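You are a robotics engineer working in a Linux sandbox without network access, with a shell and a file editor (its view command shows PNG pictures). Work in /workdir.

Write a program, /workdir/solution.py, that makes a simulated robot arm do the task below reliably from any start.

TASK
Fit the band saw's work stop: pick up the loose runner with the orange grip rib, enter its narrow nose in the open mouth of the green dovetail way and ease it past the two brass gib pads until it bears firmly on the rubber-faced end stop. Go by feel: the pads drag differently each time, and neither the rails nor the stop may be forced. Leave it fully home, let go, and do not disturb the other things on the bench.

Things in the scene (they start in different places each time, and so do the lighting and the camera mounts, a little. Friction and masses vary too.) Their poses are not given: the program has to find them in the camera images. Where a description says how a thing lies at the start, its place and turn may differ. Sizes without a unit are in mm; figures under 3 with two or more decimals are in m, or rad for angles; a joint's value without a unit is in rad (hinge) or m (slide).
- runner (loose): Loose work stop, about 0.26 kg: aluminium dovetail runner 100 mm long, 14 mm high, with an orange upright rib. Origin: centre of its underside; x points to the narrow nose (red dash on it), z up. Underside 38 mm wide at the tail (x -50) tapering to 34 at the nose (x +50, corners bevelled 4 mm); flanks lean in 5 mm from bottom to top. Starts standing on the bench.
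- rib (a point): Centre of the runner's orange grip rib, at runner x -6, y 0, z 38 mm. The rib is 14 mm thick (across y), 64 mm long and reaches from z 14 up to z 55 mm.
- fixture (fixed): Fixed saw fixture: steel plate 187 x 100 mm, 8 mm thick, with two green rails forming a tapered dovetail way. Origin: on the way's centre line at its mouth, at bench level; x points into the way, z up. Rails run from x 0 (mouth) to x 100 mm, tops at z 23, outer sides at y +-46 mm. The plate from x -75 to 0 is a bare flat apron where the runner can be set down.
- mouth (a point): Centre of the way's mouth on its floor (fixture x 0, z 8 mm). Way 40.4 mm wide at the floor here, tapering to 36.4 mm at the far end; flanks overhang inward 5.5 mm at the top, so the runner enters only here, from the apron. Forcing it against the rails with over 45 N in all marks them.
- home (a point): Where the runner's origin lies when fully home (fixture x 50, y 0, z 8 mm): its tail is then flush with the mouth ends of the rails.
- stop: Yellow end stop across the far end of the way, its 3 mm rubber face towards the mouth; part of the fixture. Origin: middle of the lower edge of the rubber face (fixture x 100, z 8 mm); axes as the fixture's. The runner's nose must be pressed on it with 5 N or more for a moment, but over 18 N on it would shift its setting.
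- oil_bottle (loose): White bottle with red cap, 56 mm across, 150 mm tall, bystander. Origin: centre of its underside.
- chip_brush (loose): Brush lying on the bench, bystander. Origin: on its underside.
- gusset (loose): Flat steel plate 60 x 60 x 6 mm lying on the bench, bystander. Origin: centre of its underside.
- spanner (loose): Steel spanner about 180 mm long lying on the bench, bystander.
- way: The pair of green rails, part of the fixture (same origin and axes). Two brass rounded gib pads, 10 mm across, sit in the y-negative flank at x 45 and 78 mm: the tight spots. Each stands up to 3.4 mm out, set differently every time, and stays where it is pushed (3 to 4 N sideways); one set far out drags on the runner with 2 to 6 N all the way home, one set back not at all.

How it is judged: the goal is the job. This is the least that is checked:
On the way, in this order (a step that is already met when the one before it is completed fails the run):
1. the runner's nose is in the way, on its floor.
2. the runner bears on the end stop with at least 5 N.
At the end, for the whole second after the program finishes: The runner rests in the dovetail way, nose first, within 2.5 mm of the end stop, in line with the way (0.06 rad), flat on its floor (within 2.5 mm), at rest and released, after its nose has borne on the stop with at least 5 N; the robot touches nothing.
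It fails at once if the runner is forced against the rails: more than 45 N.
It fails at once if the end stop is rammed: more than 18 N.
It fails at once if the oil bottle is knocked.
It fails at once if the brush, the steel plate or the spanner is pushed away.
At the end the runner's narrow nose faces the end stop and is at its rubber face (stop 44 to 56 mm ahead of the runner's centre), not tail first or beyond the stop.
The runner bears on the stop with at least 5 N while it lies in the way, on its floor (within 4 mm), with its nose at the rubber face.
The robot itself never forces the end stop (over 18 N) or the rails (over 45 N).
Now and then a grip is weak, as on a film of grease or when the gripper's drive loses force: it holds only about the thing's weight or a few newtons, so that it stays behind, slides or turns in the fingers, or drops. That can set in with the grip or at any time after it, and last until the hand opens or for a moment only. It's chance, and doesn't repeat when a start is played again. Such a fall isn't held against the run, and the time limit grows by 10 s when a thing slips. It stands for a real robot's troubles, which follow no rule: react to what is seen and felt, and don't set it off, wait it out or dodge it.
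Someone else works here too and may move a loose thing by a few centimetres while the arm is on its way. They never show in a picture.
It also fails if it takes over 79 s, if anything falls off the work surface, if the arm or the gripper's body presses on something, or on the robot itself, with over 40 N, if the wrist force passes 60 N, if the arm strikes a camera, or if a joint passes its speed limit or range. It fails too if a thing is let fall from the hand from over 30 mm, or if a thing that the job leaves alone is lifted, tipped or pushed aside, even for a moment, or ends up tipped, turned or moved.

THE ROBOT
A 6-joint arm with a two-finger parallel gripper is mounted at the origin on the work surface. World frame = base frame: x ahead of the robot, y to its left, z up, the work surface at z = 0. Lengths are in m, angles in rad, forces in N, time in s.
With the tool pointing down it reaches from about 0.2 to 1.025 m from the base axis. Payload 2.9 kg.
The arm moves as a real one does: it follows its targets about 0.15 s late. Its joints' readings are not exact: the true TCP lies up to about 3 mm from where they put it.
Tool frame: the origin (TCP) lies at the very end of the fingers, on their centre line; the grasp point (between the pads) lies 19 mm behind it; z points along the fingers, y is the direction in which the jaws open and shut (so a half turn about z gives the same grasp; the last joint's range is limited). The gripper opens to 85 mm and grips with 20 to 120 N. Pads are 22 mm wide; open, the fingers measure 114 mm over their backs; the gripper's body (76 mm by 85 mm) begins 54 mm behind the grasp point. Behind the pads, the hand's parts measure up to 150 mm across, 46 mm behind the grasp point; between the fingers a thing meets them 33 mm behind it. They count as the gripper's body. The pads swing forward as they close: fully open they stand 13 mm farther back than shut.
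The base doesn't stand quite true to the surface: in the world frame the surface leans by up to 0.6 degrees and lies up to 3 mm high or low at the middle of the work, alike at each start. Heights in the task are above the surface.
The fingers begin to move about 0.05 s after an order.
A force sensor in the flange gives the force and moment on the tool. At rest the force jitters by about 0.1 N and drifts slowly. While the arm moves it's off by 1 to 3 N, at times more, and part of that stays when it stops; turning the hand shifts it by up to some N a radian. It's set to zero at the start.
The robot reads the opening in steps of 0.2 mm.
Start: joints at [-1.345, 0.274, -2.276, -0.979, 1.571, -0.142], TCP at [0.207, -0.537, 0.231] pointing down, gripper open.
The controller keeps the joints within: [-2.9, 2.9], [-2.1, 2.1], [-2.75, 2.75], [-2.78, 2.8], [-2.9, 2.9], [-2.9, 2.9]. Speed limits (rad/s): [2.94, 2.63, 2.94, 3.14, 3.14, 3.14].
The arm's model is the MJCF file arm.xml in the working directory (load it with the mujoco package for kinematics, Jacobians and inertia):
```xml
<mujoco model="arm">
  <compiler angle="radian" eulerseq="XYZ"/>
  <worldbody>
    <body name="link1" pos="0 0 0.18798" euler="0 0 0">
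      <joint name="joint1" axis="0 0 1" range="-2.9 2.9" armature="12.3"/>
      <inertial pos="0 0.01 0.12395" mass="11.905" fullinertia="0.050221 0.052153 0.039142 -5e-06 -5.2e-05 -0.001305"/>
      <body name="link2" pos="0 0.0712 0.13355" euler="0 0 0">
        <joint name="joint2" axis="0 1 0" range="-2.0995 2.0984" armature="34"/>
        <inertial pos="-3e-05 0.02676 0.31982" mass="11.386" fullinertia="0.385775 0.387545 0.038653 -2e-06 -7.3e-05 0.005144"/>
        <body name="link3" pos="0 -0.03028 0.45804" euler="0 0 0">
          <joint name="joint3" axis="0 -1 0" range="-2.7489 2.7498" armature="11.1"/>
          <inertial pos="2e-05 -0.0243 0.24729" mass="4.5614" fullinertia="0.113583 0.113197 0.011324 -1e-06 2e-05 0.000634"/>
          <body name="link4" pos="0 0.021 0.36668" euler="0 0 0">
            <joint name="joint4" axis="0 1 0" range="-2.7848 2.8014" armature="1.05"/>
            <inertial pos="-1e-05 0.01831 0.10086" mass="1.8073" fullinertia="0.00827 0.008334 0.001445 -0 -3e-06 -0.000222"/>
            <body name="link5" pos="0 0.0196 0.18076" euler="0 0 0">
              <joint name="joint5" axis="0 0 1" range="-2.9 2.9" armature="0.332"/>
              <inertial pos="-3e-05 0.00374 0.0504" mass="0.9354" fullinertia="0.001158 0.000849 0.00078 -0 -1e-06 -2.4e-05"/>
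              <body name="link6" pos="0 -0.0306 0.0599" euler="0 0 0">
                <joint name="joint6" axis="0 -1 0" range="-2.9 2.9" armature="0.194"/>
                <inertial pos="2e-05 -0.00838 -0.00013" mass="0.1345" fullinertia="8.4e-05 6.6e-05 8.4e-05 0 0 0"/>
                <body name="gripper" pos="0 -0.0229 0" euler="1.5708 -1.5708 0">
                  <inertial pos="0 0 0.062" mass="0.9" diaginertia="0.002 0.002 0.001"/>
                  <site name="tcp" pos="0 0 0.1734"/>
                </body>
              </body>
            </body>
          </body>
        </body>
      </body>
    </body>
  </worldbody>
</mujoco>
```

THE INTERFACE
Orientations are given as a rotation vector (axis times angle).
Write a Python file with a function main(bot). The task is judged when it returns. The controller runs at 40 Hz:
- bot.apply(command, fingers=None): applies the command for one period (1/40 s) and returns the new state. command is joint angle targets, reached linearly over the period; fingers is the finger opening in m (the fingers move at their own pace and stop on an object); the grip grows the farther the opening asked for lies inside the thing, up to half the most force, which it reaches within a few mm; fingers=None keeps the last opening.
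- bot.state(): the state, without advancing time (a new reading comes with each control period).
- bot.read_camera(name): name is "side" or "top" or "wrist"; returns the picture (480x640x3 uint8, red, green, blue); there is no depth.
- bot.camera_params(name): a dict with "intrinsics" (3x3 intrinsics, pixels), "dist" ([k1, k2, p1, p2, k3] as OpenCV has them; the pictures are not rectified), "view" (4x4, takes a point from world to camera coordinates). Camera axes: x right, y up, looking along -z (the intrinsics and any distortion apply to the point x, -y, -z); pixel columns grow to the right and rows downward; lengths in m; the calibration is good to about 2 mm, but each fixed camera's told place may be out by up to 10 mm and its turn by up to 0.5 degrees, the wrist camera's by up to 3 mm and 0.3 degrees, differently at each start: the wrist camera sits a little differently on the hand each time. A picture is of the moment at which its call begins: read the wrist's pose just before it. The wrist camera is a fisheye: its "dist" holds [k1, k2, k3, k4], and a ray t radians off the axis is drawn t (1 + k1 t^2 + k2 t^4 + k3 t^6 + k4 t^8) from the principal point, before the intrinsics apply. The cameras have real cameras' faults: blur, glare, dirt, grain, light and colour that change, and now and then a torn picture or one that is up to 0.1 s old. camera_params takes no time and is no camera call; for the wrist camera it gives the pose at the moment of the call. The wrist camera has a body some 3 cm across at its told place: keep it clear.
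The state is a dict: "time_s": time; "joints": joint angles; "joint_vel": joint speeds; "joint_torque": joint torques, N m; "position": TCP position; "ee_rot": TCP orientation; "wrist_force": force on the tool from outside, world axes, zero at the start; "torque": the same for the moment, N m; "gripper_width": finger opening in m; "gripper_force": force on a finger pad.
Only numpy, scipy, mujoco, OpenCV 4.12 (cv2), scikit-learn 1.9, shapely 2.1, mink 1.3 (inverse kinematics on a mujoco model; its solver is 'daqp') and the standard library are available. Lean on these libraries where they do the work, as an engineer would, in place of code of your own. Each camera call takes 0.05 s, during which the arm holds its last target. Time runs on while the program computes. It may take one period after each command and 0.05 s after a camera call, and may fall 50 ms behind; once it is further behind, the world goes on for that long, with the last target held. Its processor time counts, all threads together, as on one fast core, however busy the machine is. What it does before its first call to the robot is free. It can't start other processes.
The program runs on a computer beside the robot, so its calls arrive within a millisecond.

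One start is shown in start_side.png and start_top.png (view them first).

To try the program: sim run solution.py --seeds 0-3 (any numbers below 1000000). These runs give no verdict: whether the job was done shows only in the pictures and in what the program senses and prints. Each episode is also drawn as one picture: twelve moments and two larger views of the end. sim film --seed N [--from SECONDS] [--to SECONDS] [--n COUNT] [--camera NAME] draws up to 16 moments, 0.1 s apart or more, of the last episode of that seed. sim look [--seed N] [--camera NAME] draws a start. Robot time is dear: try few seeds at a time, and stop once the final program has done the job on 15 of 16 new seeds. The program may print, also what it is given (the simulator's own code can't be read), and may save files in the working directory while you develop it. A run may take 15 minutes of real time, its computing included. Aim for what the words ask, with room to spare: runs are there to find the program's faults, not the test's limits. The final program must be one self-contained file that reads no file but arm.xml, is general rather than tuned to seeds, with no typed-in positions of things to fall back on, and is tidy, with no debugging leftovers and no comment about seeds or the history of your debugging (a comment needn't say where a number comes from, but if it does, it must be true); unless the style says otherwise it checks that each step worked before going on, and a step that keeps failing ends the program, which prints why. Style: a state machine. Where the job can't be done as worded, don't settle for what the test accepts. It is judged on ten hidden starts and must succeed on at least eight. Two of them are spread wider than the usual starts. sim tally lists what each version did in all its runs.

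View /workdir/start_side.png

View /workdir/start_top.png

```bash
cd /workdir; ls -la; sim --help; nproc; python --version
```

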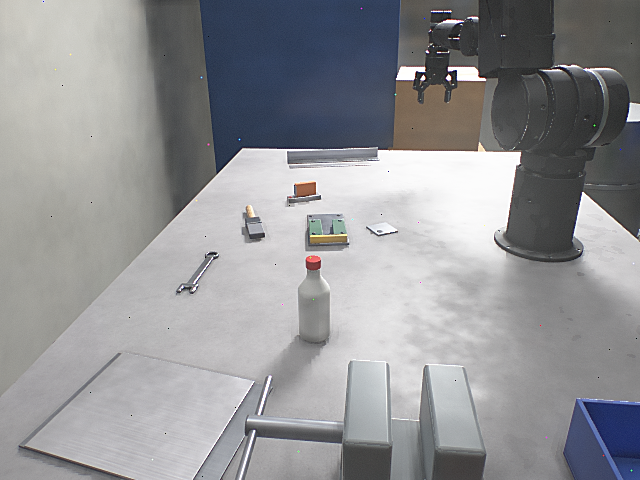

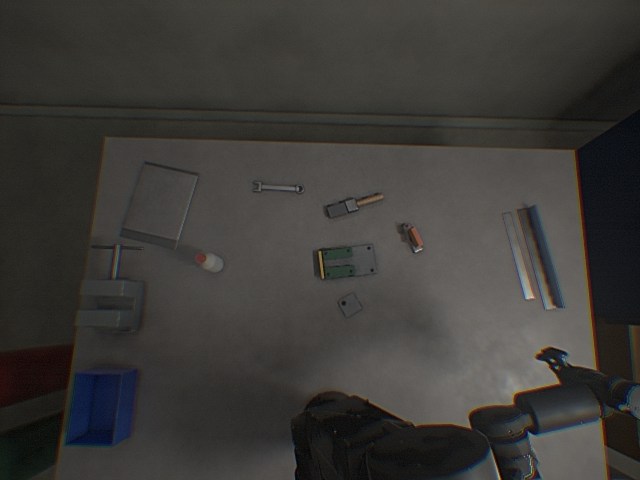

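```text
total 780
drwxr-xr-x  3 agent agent   4096 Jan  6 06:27 .
drwxr-xr-x 23 root  root    4096 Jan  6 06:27 ..
-rw-r--r--  1 agent agent   2091 Jan  1  1970 arm.xml
drwxr-xr-x  2 agent agent   4096 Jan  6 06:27 pics
-rw-r--r--  1 agent agent 430058 Jan  1  1970 start_side.png
-rw-r--r--  1 agent agent 350039 Jan  1  1970 start_top.png
usage: sim [-h] {run,look,film,tally} ...

positional arguments:
  {run,look,film,tally}

options:
  -h, --help            show this help message and exit
4
Python 3.13.15
```

```bash
cd /workdir; for c in run look film tally; do sim $c --help; done; ls pics; for s in 1 2 3 4 5 6; do sim look --seed $s --camera top; done; sim look --seed 0 --camera wrist; ls . pics
```

```text
usage: sim run [-h] [--seeds SEEDS] [--film] program

positional arguments:
  program

options:
  -h, --help     show this help message and exit
  --seeds SEEDS
  --film
usage: sim look [-h] [--seed SEED] [--camera CAMERA]

options:
  -h, --help       show this help message and exit
  --seed SEED
  --camera CAMERA
usage: sim film [-h] [--seed SEED] [--from START] [--to STOP] [--n N]
                [--camera CAMERA]

options:
  -h, --help       show this help message and exit
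  --seed SEED
  --from START
  --to STOP
  --n N
  --camera CAMERA
usage: sim tally [-h] [program]

positional arguments:
  program

options:
  -h, --help  show this help message and exit
picture: /workdir/pics/look_1.png
picture: /workdir/pics/look_2.png
picture: /workdir/pics/look_3.png
picture: /workdir/pics/look_4.png
picture: /workdir/pics/look_5.png
picture: /workdir/pics/look_6.png
picture: /workdir/pics/look_7.png
.:
arm.xml
pics
start_side.png
start_top.png

pics:
look_1.png
look_2.png
look_3.png
look_4.png
look_5.png
look_6.png
look_7.png
```

```bash
cd /workdir; python -c "
import cv2,numpy as np
im=[cv2.imread(f'pics/look_{i}.png') for i in range(1,8)]
print([i.shape for i in im])
cv2.imwrite('m.png',np.vstack([np.hstack(im[:3]),np.hstack(im[3:6])]))"
```

View /workdir/m.png

View /workdir/pics/look_7.png

```text
[(480, 640, 3), (480, 640, 3), (480, 640, 3), (480, 640, 3), (480, 640, 3), (480, 640, 3), (480, 640, 3)]
```

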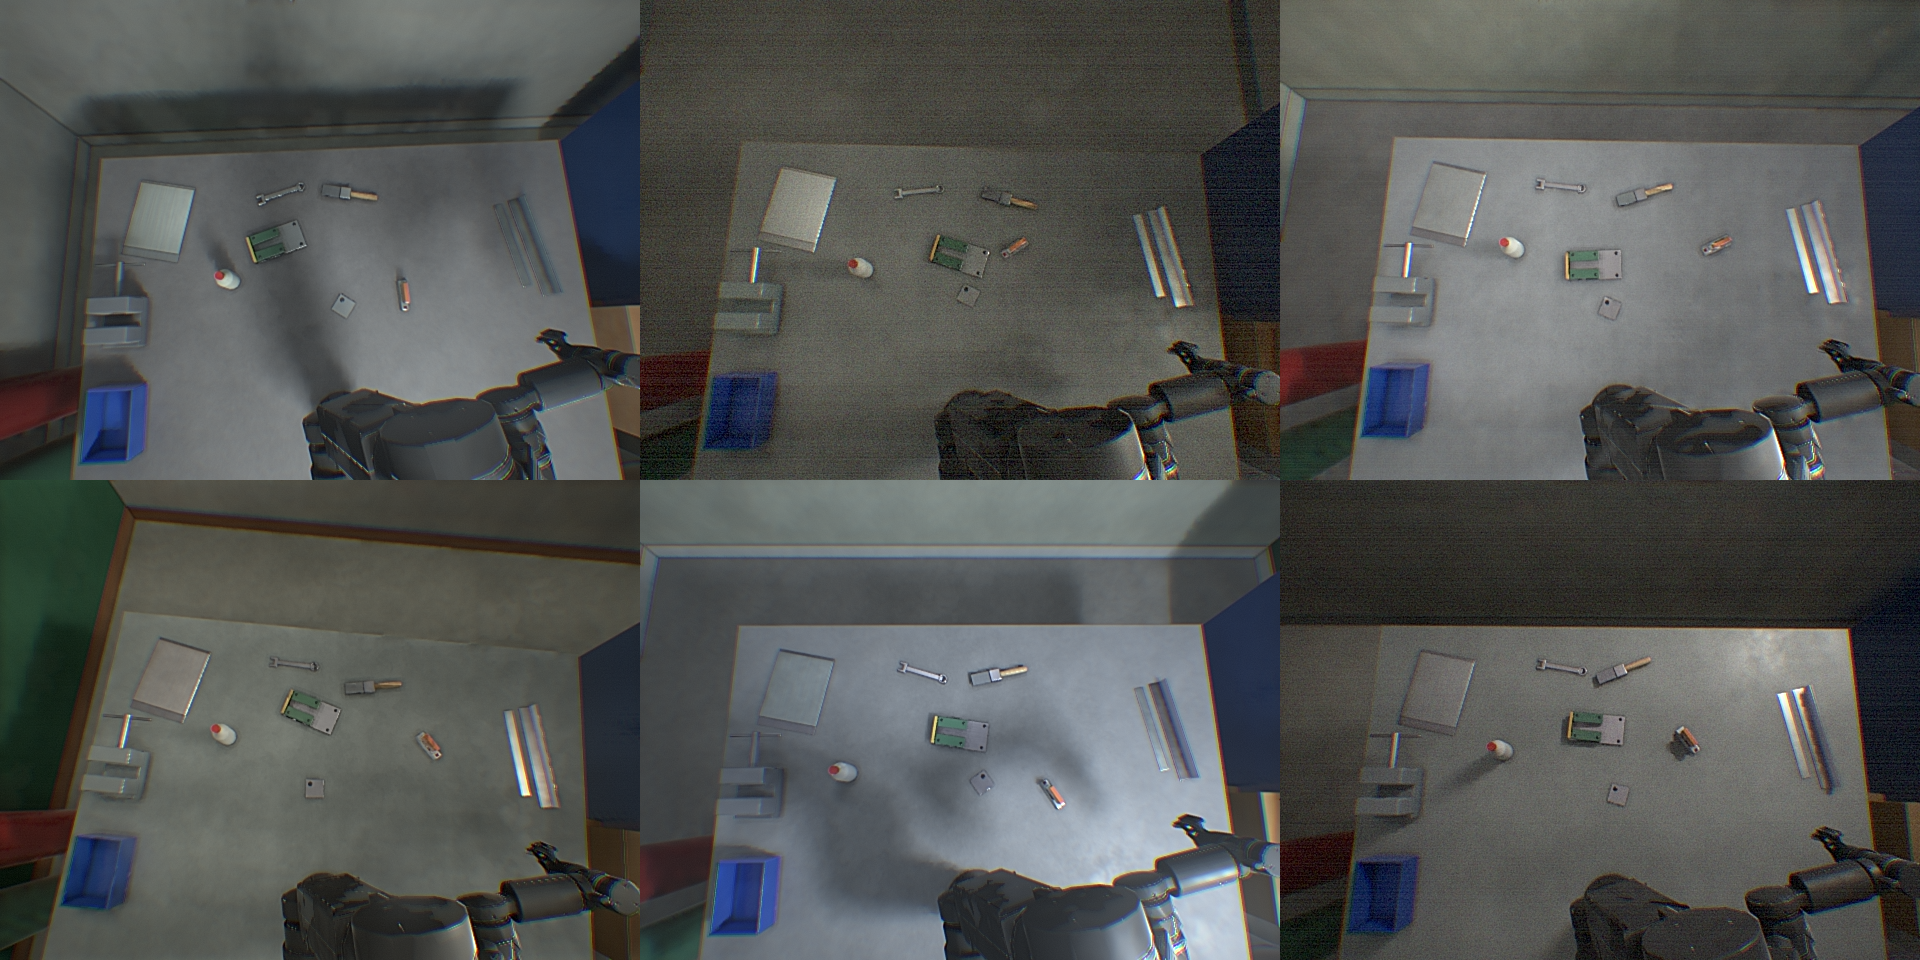

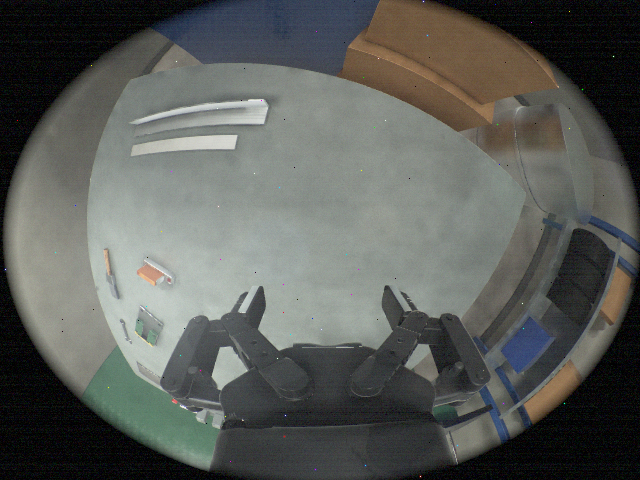

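```bash
cd /workdir; cat > dev/p1.py <<'E'
import numpy as np, cv2, pickle, mujoco, mink, time, os
from scipy.spatial.transform import Rotation as R
m=mujoco.MjModel.from_xml_path('arm.xml'); cfg=mink.Configuration(m)
task=mink.FrameTask('tcp','site',1.,1.,lm_damping=1e-6)
def down(y): return R.from_euler('z',y).as_matrix()@np.diag([1,-1,-1.])
def ik(q,p,y):
    cfg.update(q); task.set_target(mink.SE3.from_rotation_and_translation(mink.SO3.from_matrix(down(y)),np.array(p,float)))
    for i in range(3): cfg.integrate_inplace(mink.solve_ik(cfg,[task],1.,'daqp',1e-9),1.)
    return cfg.q.copy()
def main(bot):
    log=[];tr=[]
    def shot(n,k,tag):
        for i in range(k):
            s=bot.state();p=bot.camera_params(n);log.append((tag,n,s,p,bot.read_camera(n)))
    s=bot.state();st=dict(q=s['joints'],p=s['position'],y=-1.203)
    def move(p,y,T):
        p0,y0=st['p'],st['y'];n=int(T*40);p=np.array(p)
        for i in range(1,n+21):
            u=min(1,i/n);u=u**3*(10-15*u+6*u*u)
            st['q']=ik(st['q'],p0+(p-p0)*u,y0+(y-y0)*u);s=bot.apply(st['q']);tr.append((p0+(p-p0)*u,s))
        st['p'],st['y']=p,y
        print(s['time_s'],s['position']-p,s['wrist_force'],s['joints'])
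    shot('top',6,'top');shot('side',2,'side')
    im=np.mean([l[4] for l in log[:6]],0).astype(np.float32);P=log[0][3]
    xs,ys=np.meshgrid(np.arange(.3,.8,.003),np.arange(-.45,.4,.003),indexing='ij')
    def find(z,f,k):
        X=np.stack([xs,ys,xs*0+z,xs*0+1],-1)@P['view'].T;K=P['intrinsics']
        o=cv2.remap(im,np.float32(K[0,2]+K[0,0]*X[...,0]/-X[...,2]),np.float32(K[1,2]+K[1,1]*X[...,1]/X[...,2]),1)
        o=np.log(o+8);o-=np.median(o,(0,1));sc=cv2.blur(f(o),(k,k));i=np.unravel_index(sc.argmax(),sc.shape);return np.array([xs[i],ys[i]])
    F=find(.023,lambda o:o[...,1]-o[...,0],25)
    Rn=find(.045,lambda o:(np.minimum(o[...,0]-o[...,1],(o[...,1]-o[...,2])*2)*((ys<F[1]-.08)&(xs<.66))).astype(np.float32),7)
    print(F,Rn)
    move([.45,-.05,.28],0,2);shot('wrist',3,'survey')
    move([F[0],F[1]-.08,.16],np.pi/2,2);shot('wrist',3,'fix_hi')
    move([F[0],F[1]-.08,.07],np.pi/2,1);shot('wrist',3,'fix_lo')
    move([F[0],F[1]-.08,.16],np.pi/2,1)
    move([Rn[0]-.04,Rn[1],.16],0,2);shot('wrist',3,'run_hi')
    move([Rn[0]-.04,Rn[1],.085],0,1);shot('wrist',3,'run_lo')
    pickle.dump((log,tr),open('data/a_%d_%d.pkl'%(F[0]*1000,Rn[0]*1000),'wb'))
E
sim run dev/p1.py --seeds 1-4; ls data
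```

```text
seed 1: ran (14.45 s)
  peaks (forces smoothed over 0.04 s; joint_speed as a share of its limit): {'wrist_N': 1.37, 'joint_speed': 0.38}
  printed:
    [0.585 0.255] [ 0.387 -0.207]
    2.9 [-2.45668775e-04 -4.18323099e-04  5.58939805e-05] [ 0.70178252  4.15020485 -0.28661024] [-0.29273986 -0.09385227 -2.495067   -0.83079178  1.57077521 -0.29221064]
    5.55 [-3.75816724e-05 -1.02105404e-04  6.55771916e-05] [-3.15401224  6.35632894  0.44838529] [ 0.15660459  0.49913039 -2.23536465 -1.16365515  1.57081297 -1.41381144]
    7.2 [ 3.26329108e-04 -3.89972762e-05  3.62987352e-04] [-2.66893241  6.25683619  0.3141332 ] [ 0.15663154  0.74080402 -2.2488693  -1.41966628  1.57076565 -1.41401485]
    8.85 [-0.0006005   0.00033945 -0.00110306] [-3.23550776  6.58909741 -0.17345947] [ 0.1574766   0.50098468 -2.23571922 -1.16402768  1.57079845 -1.41404948]
    11.35 [ 0.01218466 -0.00692722  0.00625964] [ 2.00373831  4.22841439 -0.36465292] [-0.73341502  0.30241345 -2.74794079 -1.47760367  1.57078321 -0.73431879]
    13.0 [ 0.02387762 -0.01462019 -0.00027404] [1.29739232 3.66691248 0.06130929] [-0.72773119  0.7542604  -2.74792458 -1.92882707  1.56946879 -0.72752783]
seed 2: ran (14.45 s)
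  peaks (forces smoothed over 0.04 s; joint_speed as a share of its limit): {'wrist_N': 0.97, 'joint_speed': 0.42}; upsets: ['runner was moved 19 mm at 6.2 s']
  printed:
    [0.558 0.081] [ 0.579 -0.138]
    2.9 [-2.76007666e-04 -4.08166430e-04  3.39262070e-05] [-0.49234332  1.10987717 -0.24443909] [-0.29275066 -0.09387923 -2.49511943 -0.83075697  1.57080067 -0.29221855]
    5.55 [-8.17592011e-05 -1.08083708e-05 -2.37704907e-05] [-2.52821528  1.02650888  0.19458862] [-0.14487327  0.4437307  -2.37978918 -1.25252326  1.5708132  -1.7153396 ]
    7.2 [ 3.29146199e-04 -8.76776904e-05  3.25519712e-04] [-1.80623571  1.12218031  0.51000987] [-0.14489307  0.72737962 -2.39525898 -1.55263455  1.5707876  -1.71561705]
    8.85 [-6.39793555e-04  6.98936848e-05 -1.36059647e-03] [-1.74787303  1.03087595 -0.44858921] [-0.14486475  0.44602698 -2.38030635 -1.25299453  1.57078938 -1.71556152]
    11.35 [ 5.05560923e-04 -9.28773790e-05  1.88507233e-03] [0.042196   1.38535811 0.27891472] [-0.39749494  0.43851091 -2.38377847 -1.25439148  1.57080347 -0.39796621]
    13.0 [ 0.0002336  -0.00011405  0.00033415] [0.00512113 0.70571832 0.29932055] [-0.39771413  0.6787018  -2.40213364 -1.51076421  1.57078539 -0.39770184]
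seed 3: ran (14.45 s)
  peaks (forces smoothed over 0.04 s; joint_speed as a share of its limit): {'wrist_N': 0.88, 'joint_speed': 0.4}; upsets: ['runner was moved 25 mm at 9.8 s']
  printed:
    [0.489 0.12 ] [ 0.57  -0.333]
    2.9 [-2.30055896e-04 -4.29349994e-04  7.90747789e-05] [-1.34653232 -0.40275067 -0.31245533] [-0.29276331 -0.09386939 -2.49504433 -0.83081042  1.57079455 -0.29221333]
    5.55 [ 0.00030665 -0.00010562  0.00033706] [-1.27839006 -1.65361334 -0.55533799] [-0.08548462  0.38223421 -2.56048672 -1.37265124  1.57082264 -1.65591631]
    7.2 [-1.81988222e-03  8.34280236e-05 -5.41810144e-04] [-2.30154654 -1.48519148 -0.48846782] [-0.08546177  0.74862707 -2.58428141 -1.75897847  1.57080404 -1.65605851]
    8.85 [-0.00038216  0.00036066 -0.00096862] [-1.54510806 -1.27331761 -0.96245799] [-0.08463027  0.3848261  -2.56113095 -1.37327274  1.5707907  -1.65603729]
    11.35 [8.50568048e-05 2.59844790e-04 2.13952879e-04] [-1.24481634  0.12168254 -0.5191074 ] [-0.69116873  0.5160472  -2.19271585 -1.13820456  1.57079465 -0.69171565]
    13.0 [-6.19441327e-05 -4.27596947e-04  2.98831528e-04] [-1.28344886  0.01960726 -0.74285134] [-0.6921844   0.70811761 -2.20768739 -1.34550847  1.57082622 -0.6915695 ]
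seed 4: ran (14.45 s)
  peaks (forces smoothed over 0.04 s; joint_speed as a share of its limit): {'wrist_N': 1.05, 'joint_speed': 0.39}
  printed:
    [0.63  0.135] [ 0.552 -0.297]
    2.9 [-2.33209781e-04 -4.02796239e-04  6.92564887e-05] [ 2.73284423 -0.58898211  0.48477296] [-0.29271124 -0.09386018 -2.49506214 -0.8308228   1.57080044 -0.29221342]
    5.55 [-1.17650935e-04 -6.12901279e-05 -1.40337500e-04] [4.63782918 2.30009367 0.18694402] [-0.04227236  0.52401961 -2.17439125 -1.12723018  1.57074482 -1.61278891]
    7.2 [ 2.91745795e-04 -3.12538680e-05  3.89290617e-04] [5.68400357 2.00382814 0.52100116] [-0.04221222  0.75133179 -2.18730157 -1.36861083  1.57078703 -1.61297871]
    8.85 [-4.37891523e-04  8.23202885e-06 -1.03771323e-03] [ 4.6750937   2.03681849 -0.50912989] [-0.04220851  0.52538413 -2.17470121 -1.12756763  1.57081495 -1.61296035]
    11.35 [0.0001166  0.00028663 0.00015203] [ 2.8937119  -0.54271221  0.26579352] [-0.66329674  0.47864798 -2.28725909 -1.1953752   1.57079245 -0.66391332]
    13.0 [ 1.60764632e-04 -9.82199722e-05  2.83070885e-04] [ 2.95847431 -0.80011512  0.67568401] [-0.66376506  0.6901979  -2.30345149 -1.42336721  1.57078629 -0.6638085 ]
seed 1 drawn, picture: /workdir/pics/film_5_1.png
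seed 2 drawn, picture: /workdir/pics/film_5_2.png
seed 3 drawn, picture: /workdir/pics/film_5_3.png
seed 4 drawn, picture: /workdir/pics/film_5_4.png
4 run
a_489_570.pkl
a_558_579.pkl
a_585_387.pkl
a_630_552.pkl
```

```bash
cd /workdir; cat > dev/reach.py <<'E'
import sys; sys.path.insert(0,'dev')
from p1 import *
for z in [.02,.05,.09,.13,.16,.2,.25,.3]:
    q=np.array([0,.5,-2.2,-1.1,1.571,0])
    for r in np.arange(.6,.2,-.004):
        q=ik(ik(q,[r,0,z],0),[r,0,z],0)
        if q[2]<-2.72 or abs(q[3])>2.7: print(z,r,q.round(2));break
E
python dev/reach.py
cat > dev/v.py <<'E'
import pickle,glob,cv2,numpy as np
for tag in ['survey','fix_hi','fix_lo','run_hi','run_lo']:
    o=[]
    for f in sorted(glob.glob('data/a_*')):
        log,_=pickle.load(open(f,'rb'))
        o.append([l[4] for l in log if l[0]==tag][0][...,::-1])
    cv2.imwrite(f'm_{tag}.png',np.vstack([np.hstack(o[:2]),np.hstack(o[2:4])]))
E
python dev/v.py
```

View /workdir/m_fix_lo.png

View /workdir/m_run_lo.png

View /workdir/m_survey.png

```text
0.02 0.4239999999999998 [-0.19  1.1  -2.73 -2.26  1.57 -0.19]
0.05 0.43599999999999983 [-0.19  0.92 -2.72 -2.08  1.57 -0.19]
0.09 0.43999999999999984 [-0.19  0.72 -2.73 -1.87  1.57 -0.19]
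0.13 0.43599999999999983 [-0.19  0.51 -2.73 -1.67  1.57 -0.19]
0.16 0.4279999999999998 [-0.19  0.34 -2.73 -1.5   1.57 -0.19]
0.2 0.4119999999999998 [-0.2   0.12 -2.72 -1.26  1.57 -0.2 ]
0.25 0.36399999999999977 [-0.23 -0.25 -2.72 -0.91  1.57 -0.23]
```

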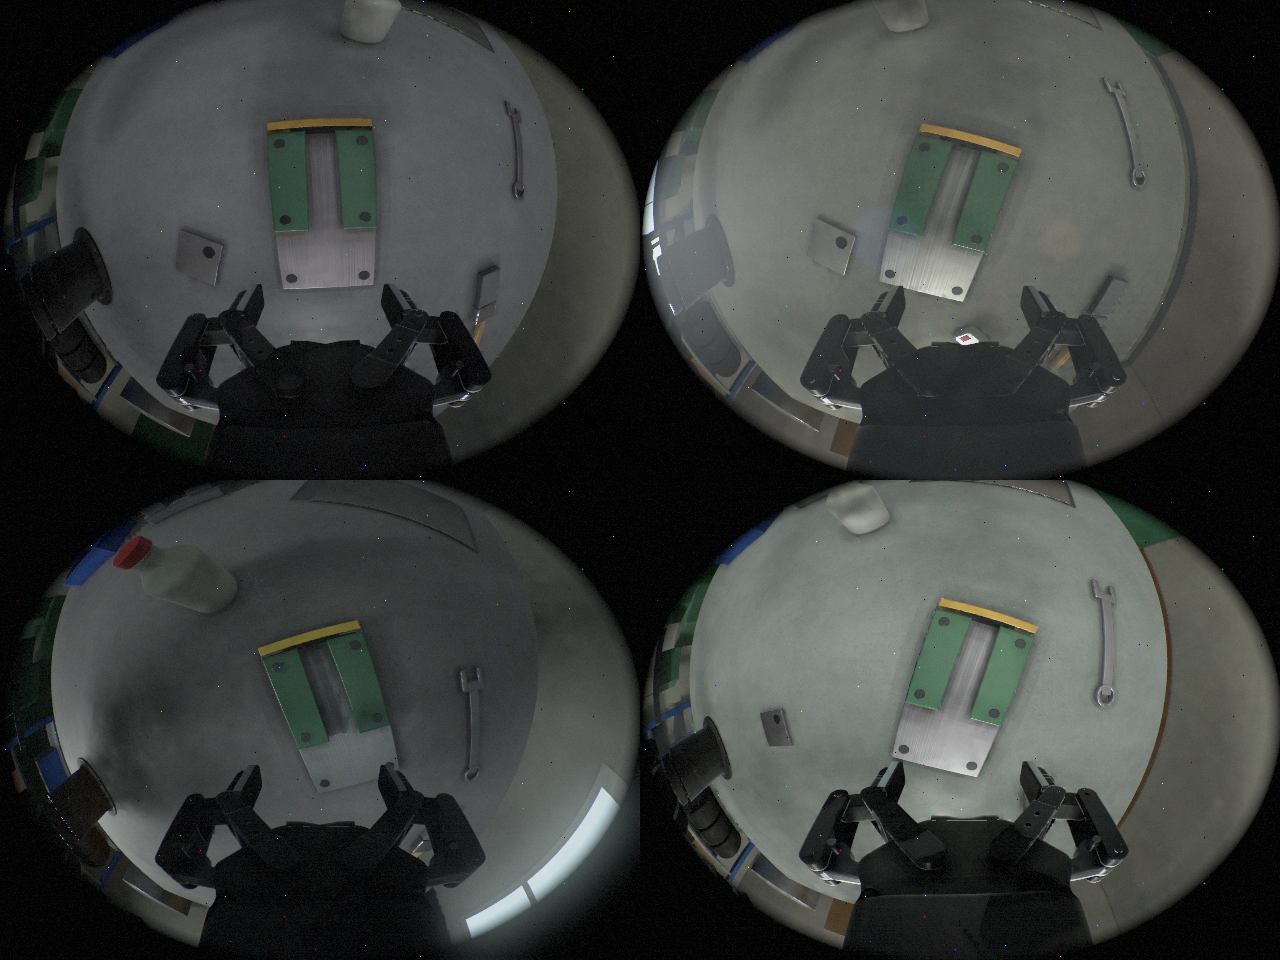

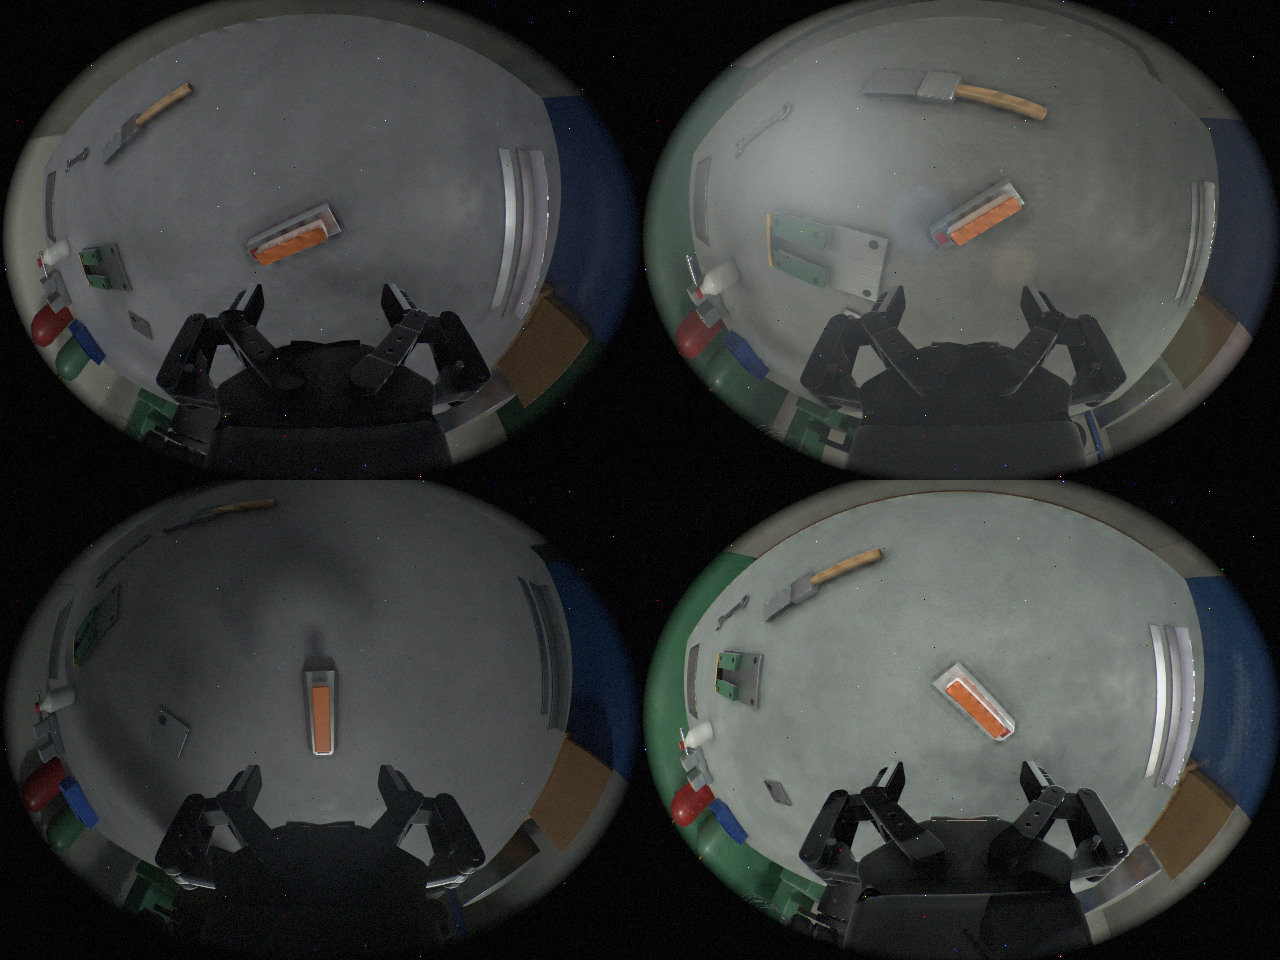

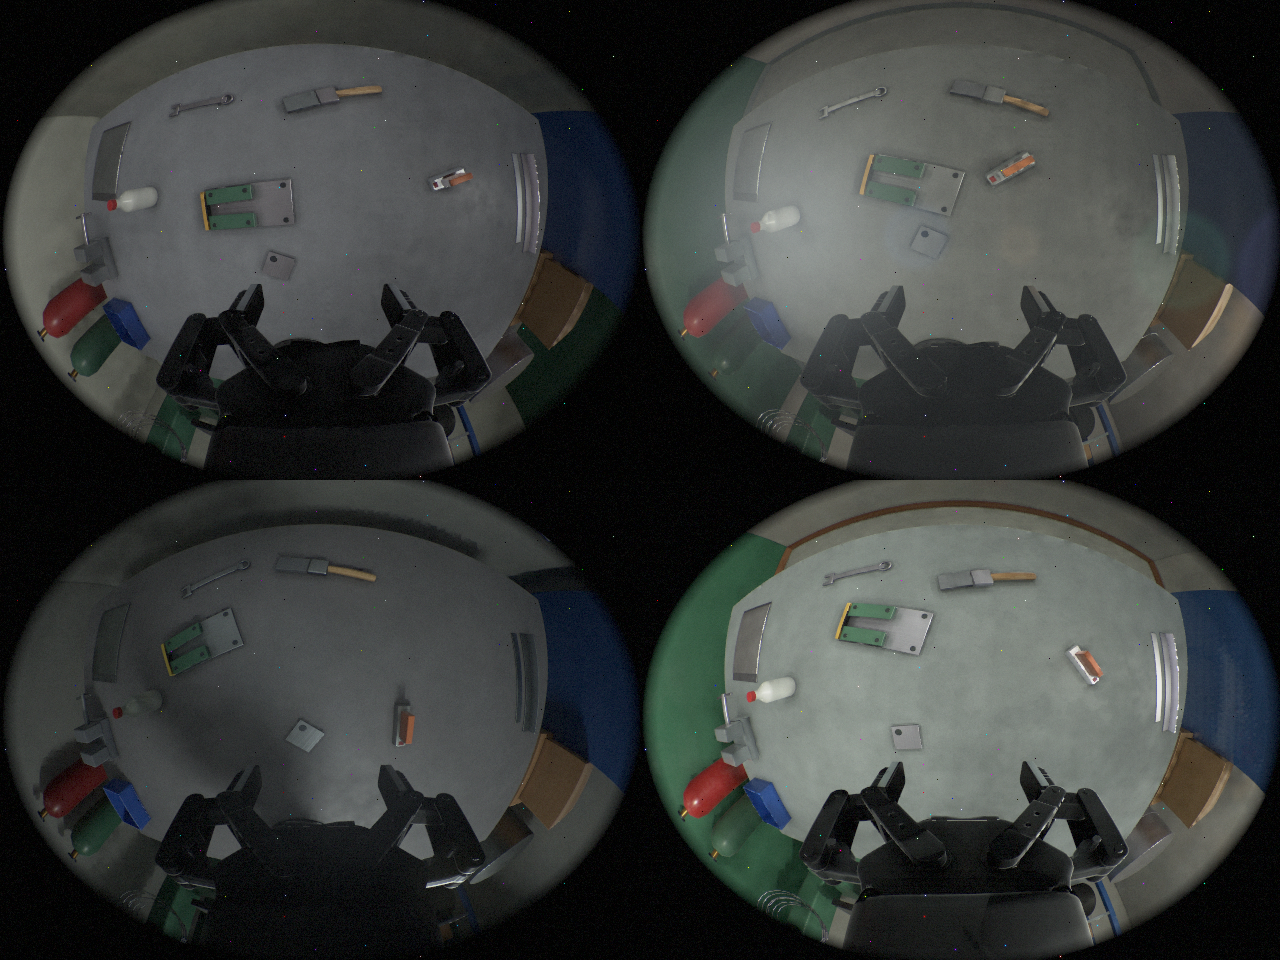

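```bash
cd /workdir; cat > dev/v2.py <<'E'
import pickle,glob,cv2,numpy as np
rows=[]
for tag,c in [('fix_lo',(110,310,220,420)),('run_lo',(170,290,240,360))]:
    o=[]
    for f in sorted(glob.glob('data/a_*')):
        log,_=pickle.load(open(f,'rb'))
        im=np.median([l[4] for l in log if l[0]==tag],0)[c[0]:c[1],c[2]:c[3],::-1]
        im=im*110/np.median(im)
        o.append(cv2.resize(im.clip(0,255).astype(np.uint8),(480,480),interpolation=cv2.INTER_CUBIC))
    rows.append(np.hstack(o))
cv2.imwrite('m.png',np.vstack(rows))
E
python dev/v2.py
cat > dev/p2.py <<'E'
import numpy as np, cv2
def main(bot):
    P=bot.camera_params('top');im=np.mean([bot.read_camera('top') for i in range(3)],0).astype(np.float32)
    xs,ys=np.meshgrid(np.arange(.3,.8,.003),np.arange(-.45,.4,.003),indexing='ij')
    def find(z,f,k):
        X=np.stack([xs,ys,xs*0+z,xs*0+1],-1)@P['view'].T;K=P['intrinsics']
        o=cv2.remap(im,np.float32(K[0,2]+K[0,0]*X[...,0]/-X[...,2]),np.float32(K[1,2]+K[1,1]*X[...,1]/X[...,2]),1)
        o=np.log(o+8);o-=np.median(o,(0,1));sc=cv2.blur(f(o),(k,k));i=np.unravel_index(sc.argmax(),sc.shape);return np.array([xs[i],ys[i]])
    F=find(.023,lambda o:o[...,1]-o[...,0],25)
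    Rn=find(.045,lambda o:(np.minimum(o[...,0]-o[...,1],(o[...,1]-o[...,2])*2)*((ys<F[1]-.08)&(xs<.66))).astype(np.float32),7)
    print('POS',F.round(3),Rn.round(3),np.hypot(*F).round(3),np.hypot(*Rn).round(3),bot.state()['joints'].round(2))
E
sim run dev/p2.py --seeds 5-28 | grep POS
```

View /workdir/m.png

```text
    POS [0.546 0.087] [ 0.324 -0.261] 0.553 0.416 [-1.35  0.27 -2.28 -0.98  1.57 -0.14]
    POS [0.579 0.093] [ 0.555 -0.24 ] 0.586 0.605 [-1.35  0.27 -2.28 -0.98  1.57 -0.14]
    POS [0.648 0.057] [ 0.414 -0.327] 0.651 0.528 [-1.35  0.27 -2.28 -0.98  1.57 -0.14]
    POS [0.546 0.186] [ 0.519 -0.36 ] 0.577 0.632 [-1.35  0.27 -2.28 -0.98  1.57 -0.14]
    POS [0.642 0.15 ] [ 0.531 -0.138] 0.659 0.549 [-1.35  0.27 -2.28 -0.98  1.57 -0.14]
    POS [0.576 0.039] [ 0.453 -0.357] 0.577 0.577 [-1.35  0.27 -2.28 -0.98  1.57 -0.14]
    POS [0.531 0.006] [ 0.435 -0.297] 0.531 0.527 [-1.35  0.27 -2.28 -0.98  1.57 -0.14]
    POS [0.48  0.204] [ 0.54  -0.201] 0.522 0.576 [-1.35  0.27 -2.28 -0.98  1.57 -0.14]
    POS [0.642 0.018] [ 0.483 -0.141] 0.642 0.503 [-1.35  0.27 -2.28 -0.98  1.57 -0.14]
    POS [0.696 0.057] [ 0.612 -0.108] 0.698 0.621 [-1.35  0.27 -2.28 -0.98  1.57 -0.14]
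    POS [0.558 0.057] [ 0.459 -0.303] 0.561 0.55 [-1.35  0.27 -2.28 -0.98  1.57 -0.14]
    POS [0.501 0.204] [ 0.591 -0.243] 0.541 0.639 [-1.35  0.27 -2.28 -0.98  1.57 -0.14]
    POS [0.645 0.108] [ 0.597 -0.225] 0.654 0.638 [-1.35  0.27 -2.28 -0.98  1.57 -0.14]
    POS [0.546 0.15 ] [ 0.651 -0.258] 0.566 0.7 [-1.35  0.27 -2.28 -0.98  1.57 -0.14]
    POS [0.597 0.183] [ 0.432 -0.285] 0.624 0.518 [-1.35  0.27 -2.28 -0.98  1.57 -0.14]
    POS [0.603 0.129] [ 0.492 -0.363] 0.617 0.611 [-1.35  0.27 -2.28 -0.98  1.57 -0.14]
    POS [0.603 0.042] [ 0.594 -0.207] 0.604 0.629 [-1.35  0.27 -2.28 -0.98  1.57 -0.14]
    POS [0.648 0.126] [ 0.51  -0.303] 0.66 0.593 [-1.35  0.27 -2.28 -0.98  1.57 -0.14]
    POS [0.612 0.036] [ 0.648 -0.183] 0.613 0.673 [-1.35  0.27 -2.28 -0.98  1.57 -0.14]
    POS [0.51  0.162] [ 0.561 -0.261] 0.535 0.619 [-1.35  0.27 -2.28 -0.98  1.57 -0.14]
    POS [0.444 0.159] [ 0.489 -0.207] 0.472 0.531 [-1.35  0.27 -2.28 -0.98  1.57 -0.14]
    POS [0.6   0.171] [ 0.516 -0.342] 0.624 0.619 [-1.35  0.27 -2.28 -0.98  1.57 -0.14]
    POS [0.699 0.015] [ 0.543 -0.132] 0.699 0.559 [-1.35  0.27 -2.28 -0.98  1.57 -0.14]
    POS [0.621 0.24 ] [ 0.351 -0.291] 0.666 0.456 [-1.35  0.27 -2.28 -0.98  1.57 -0.14]
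```

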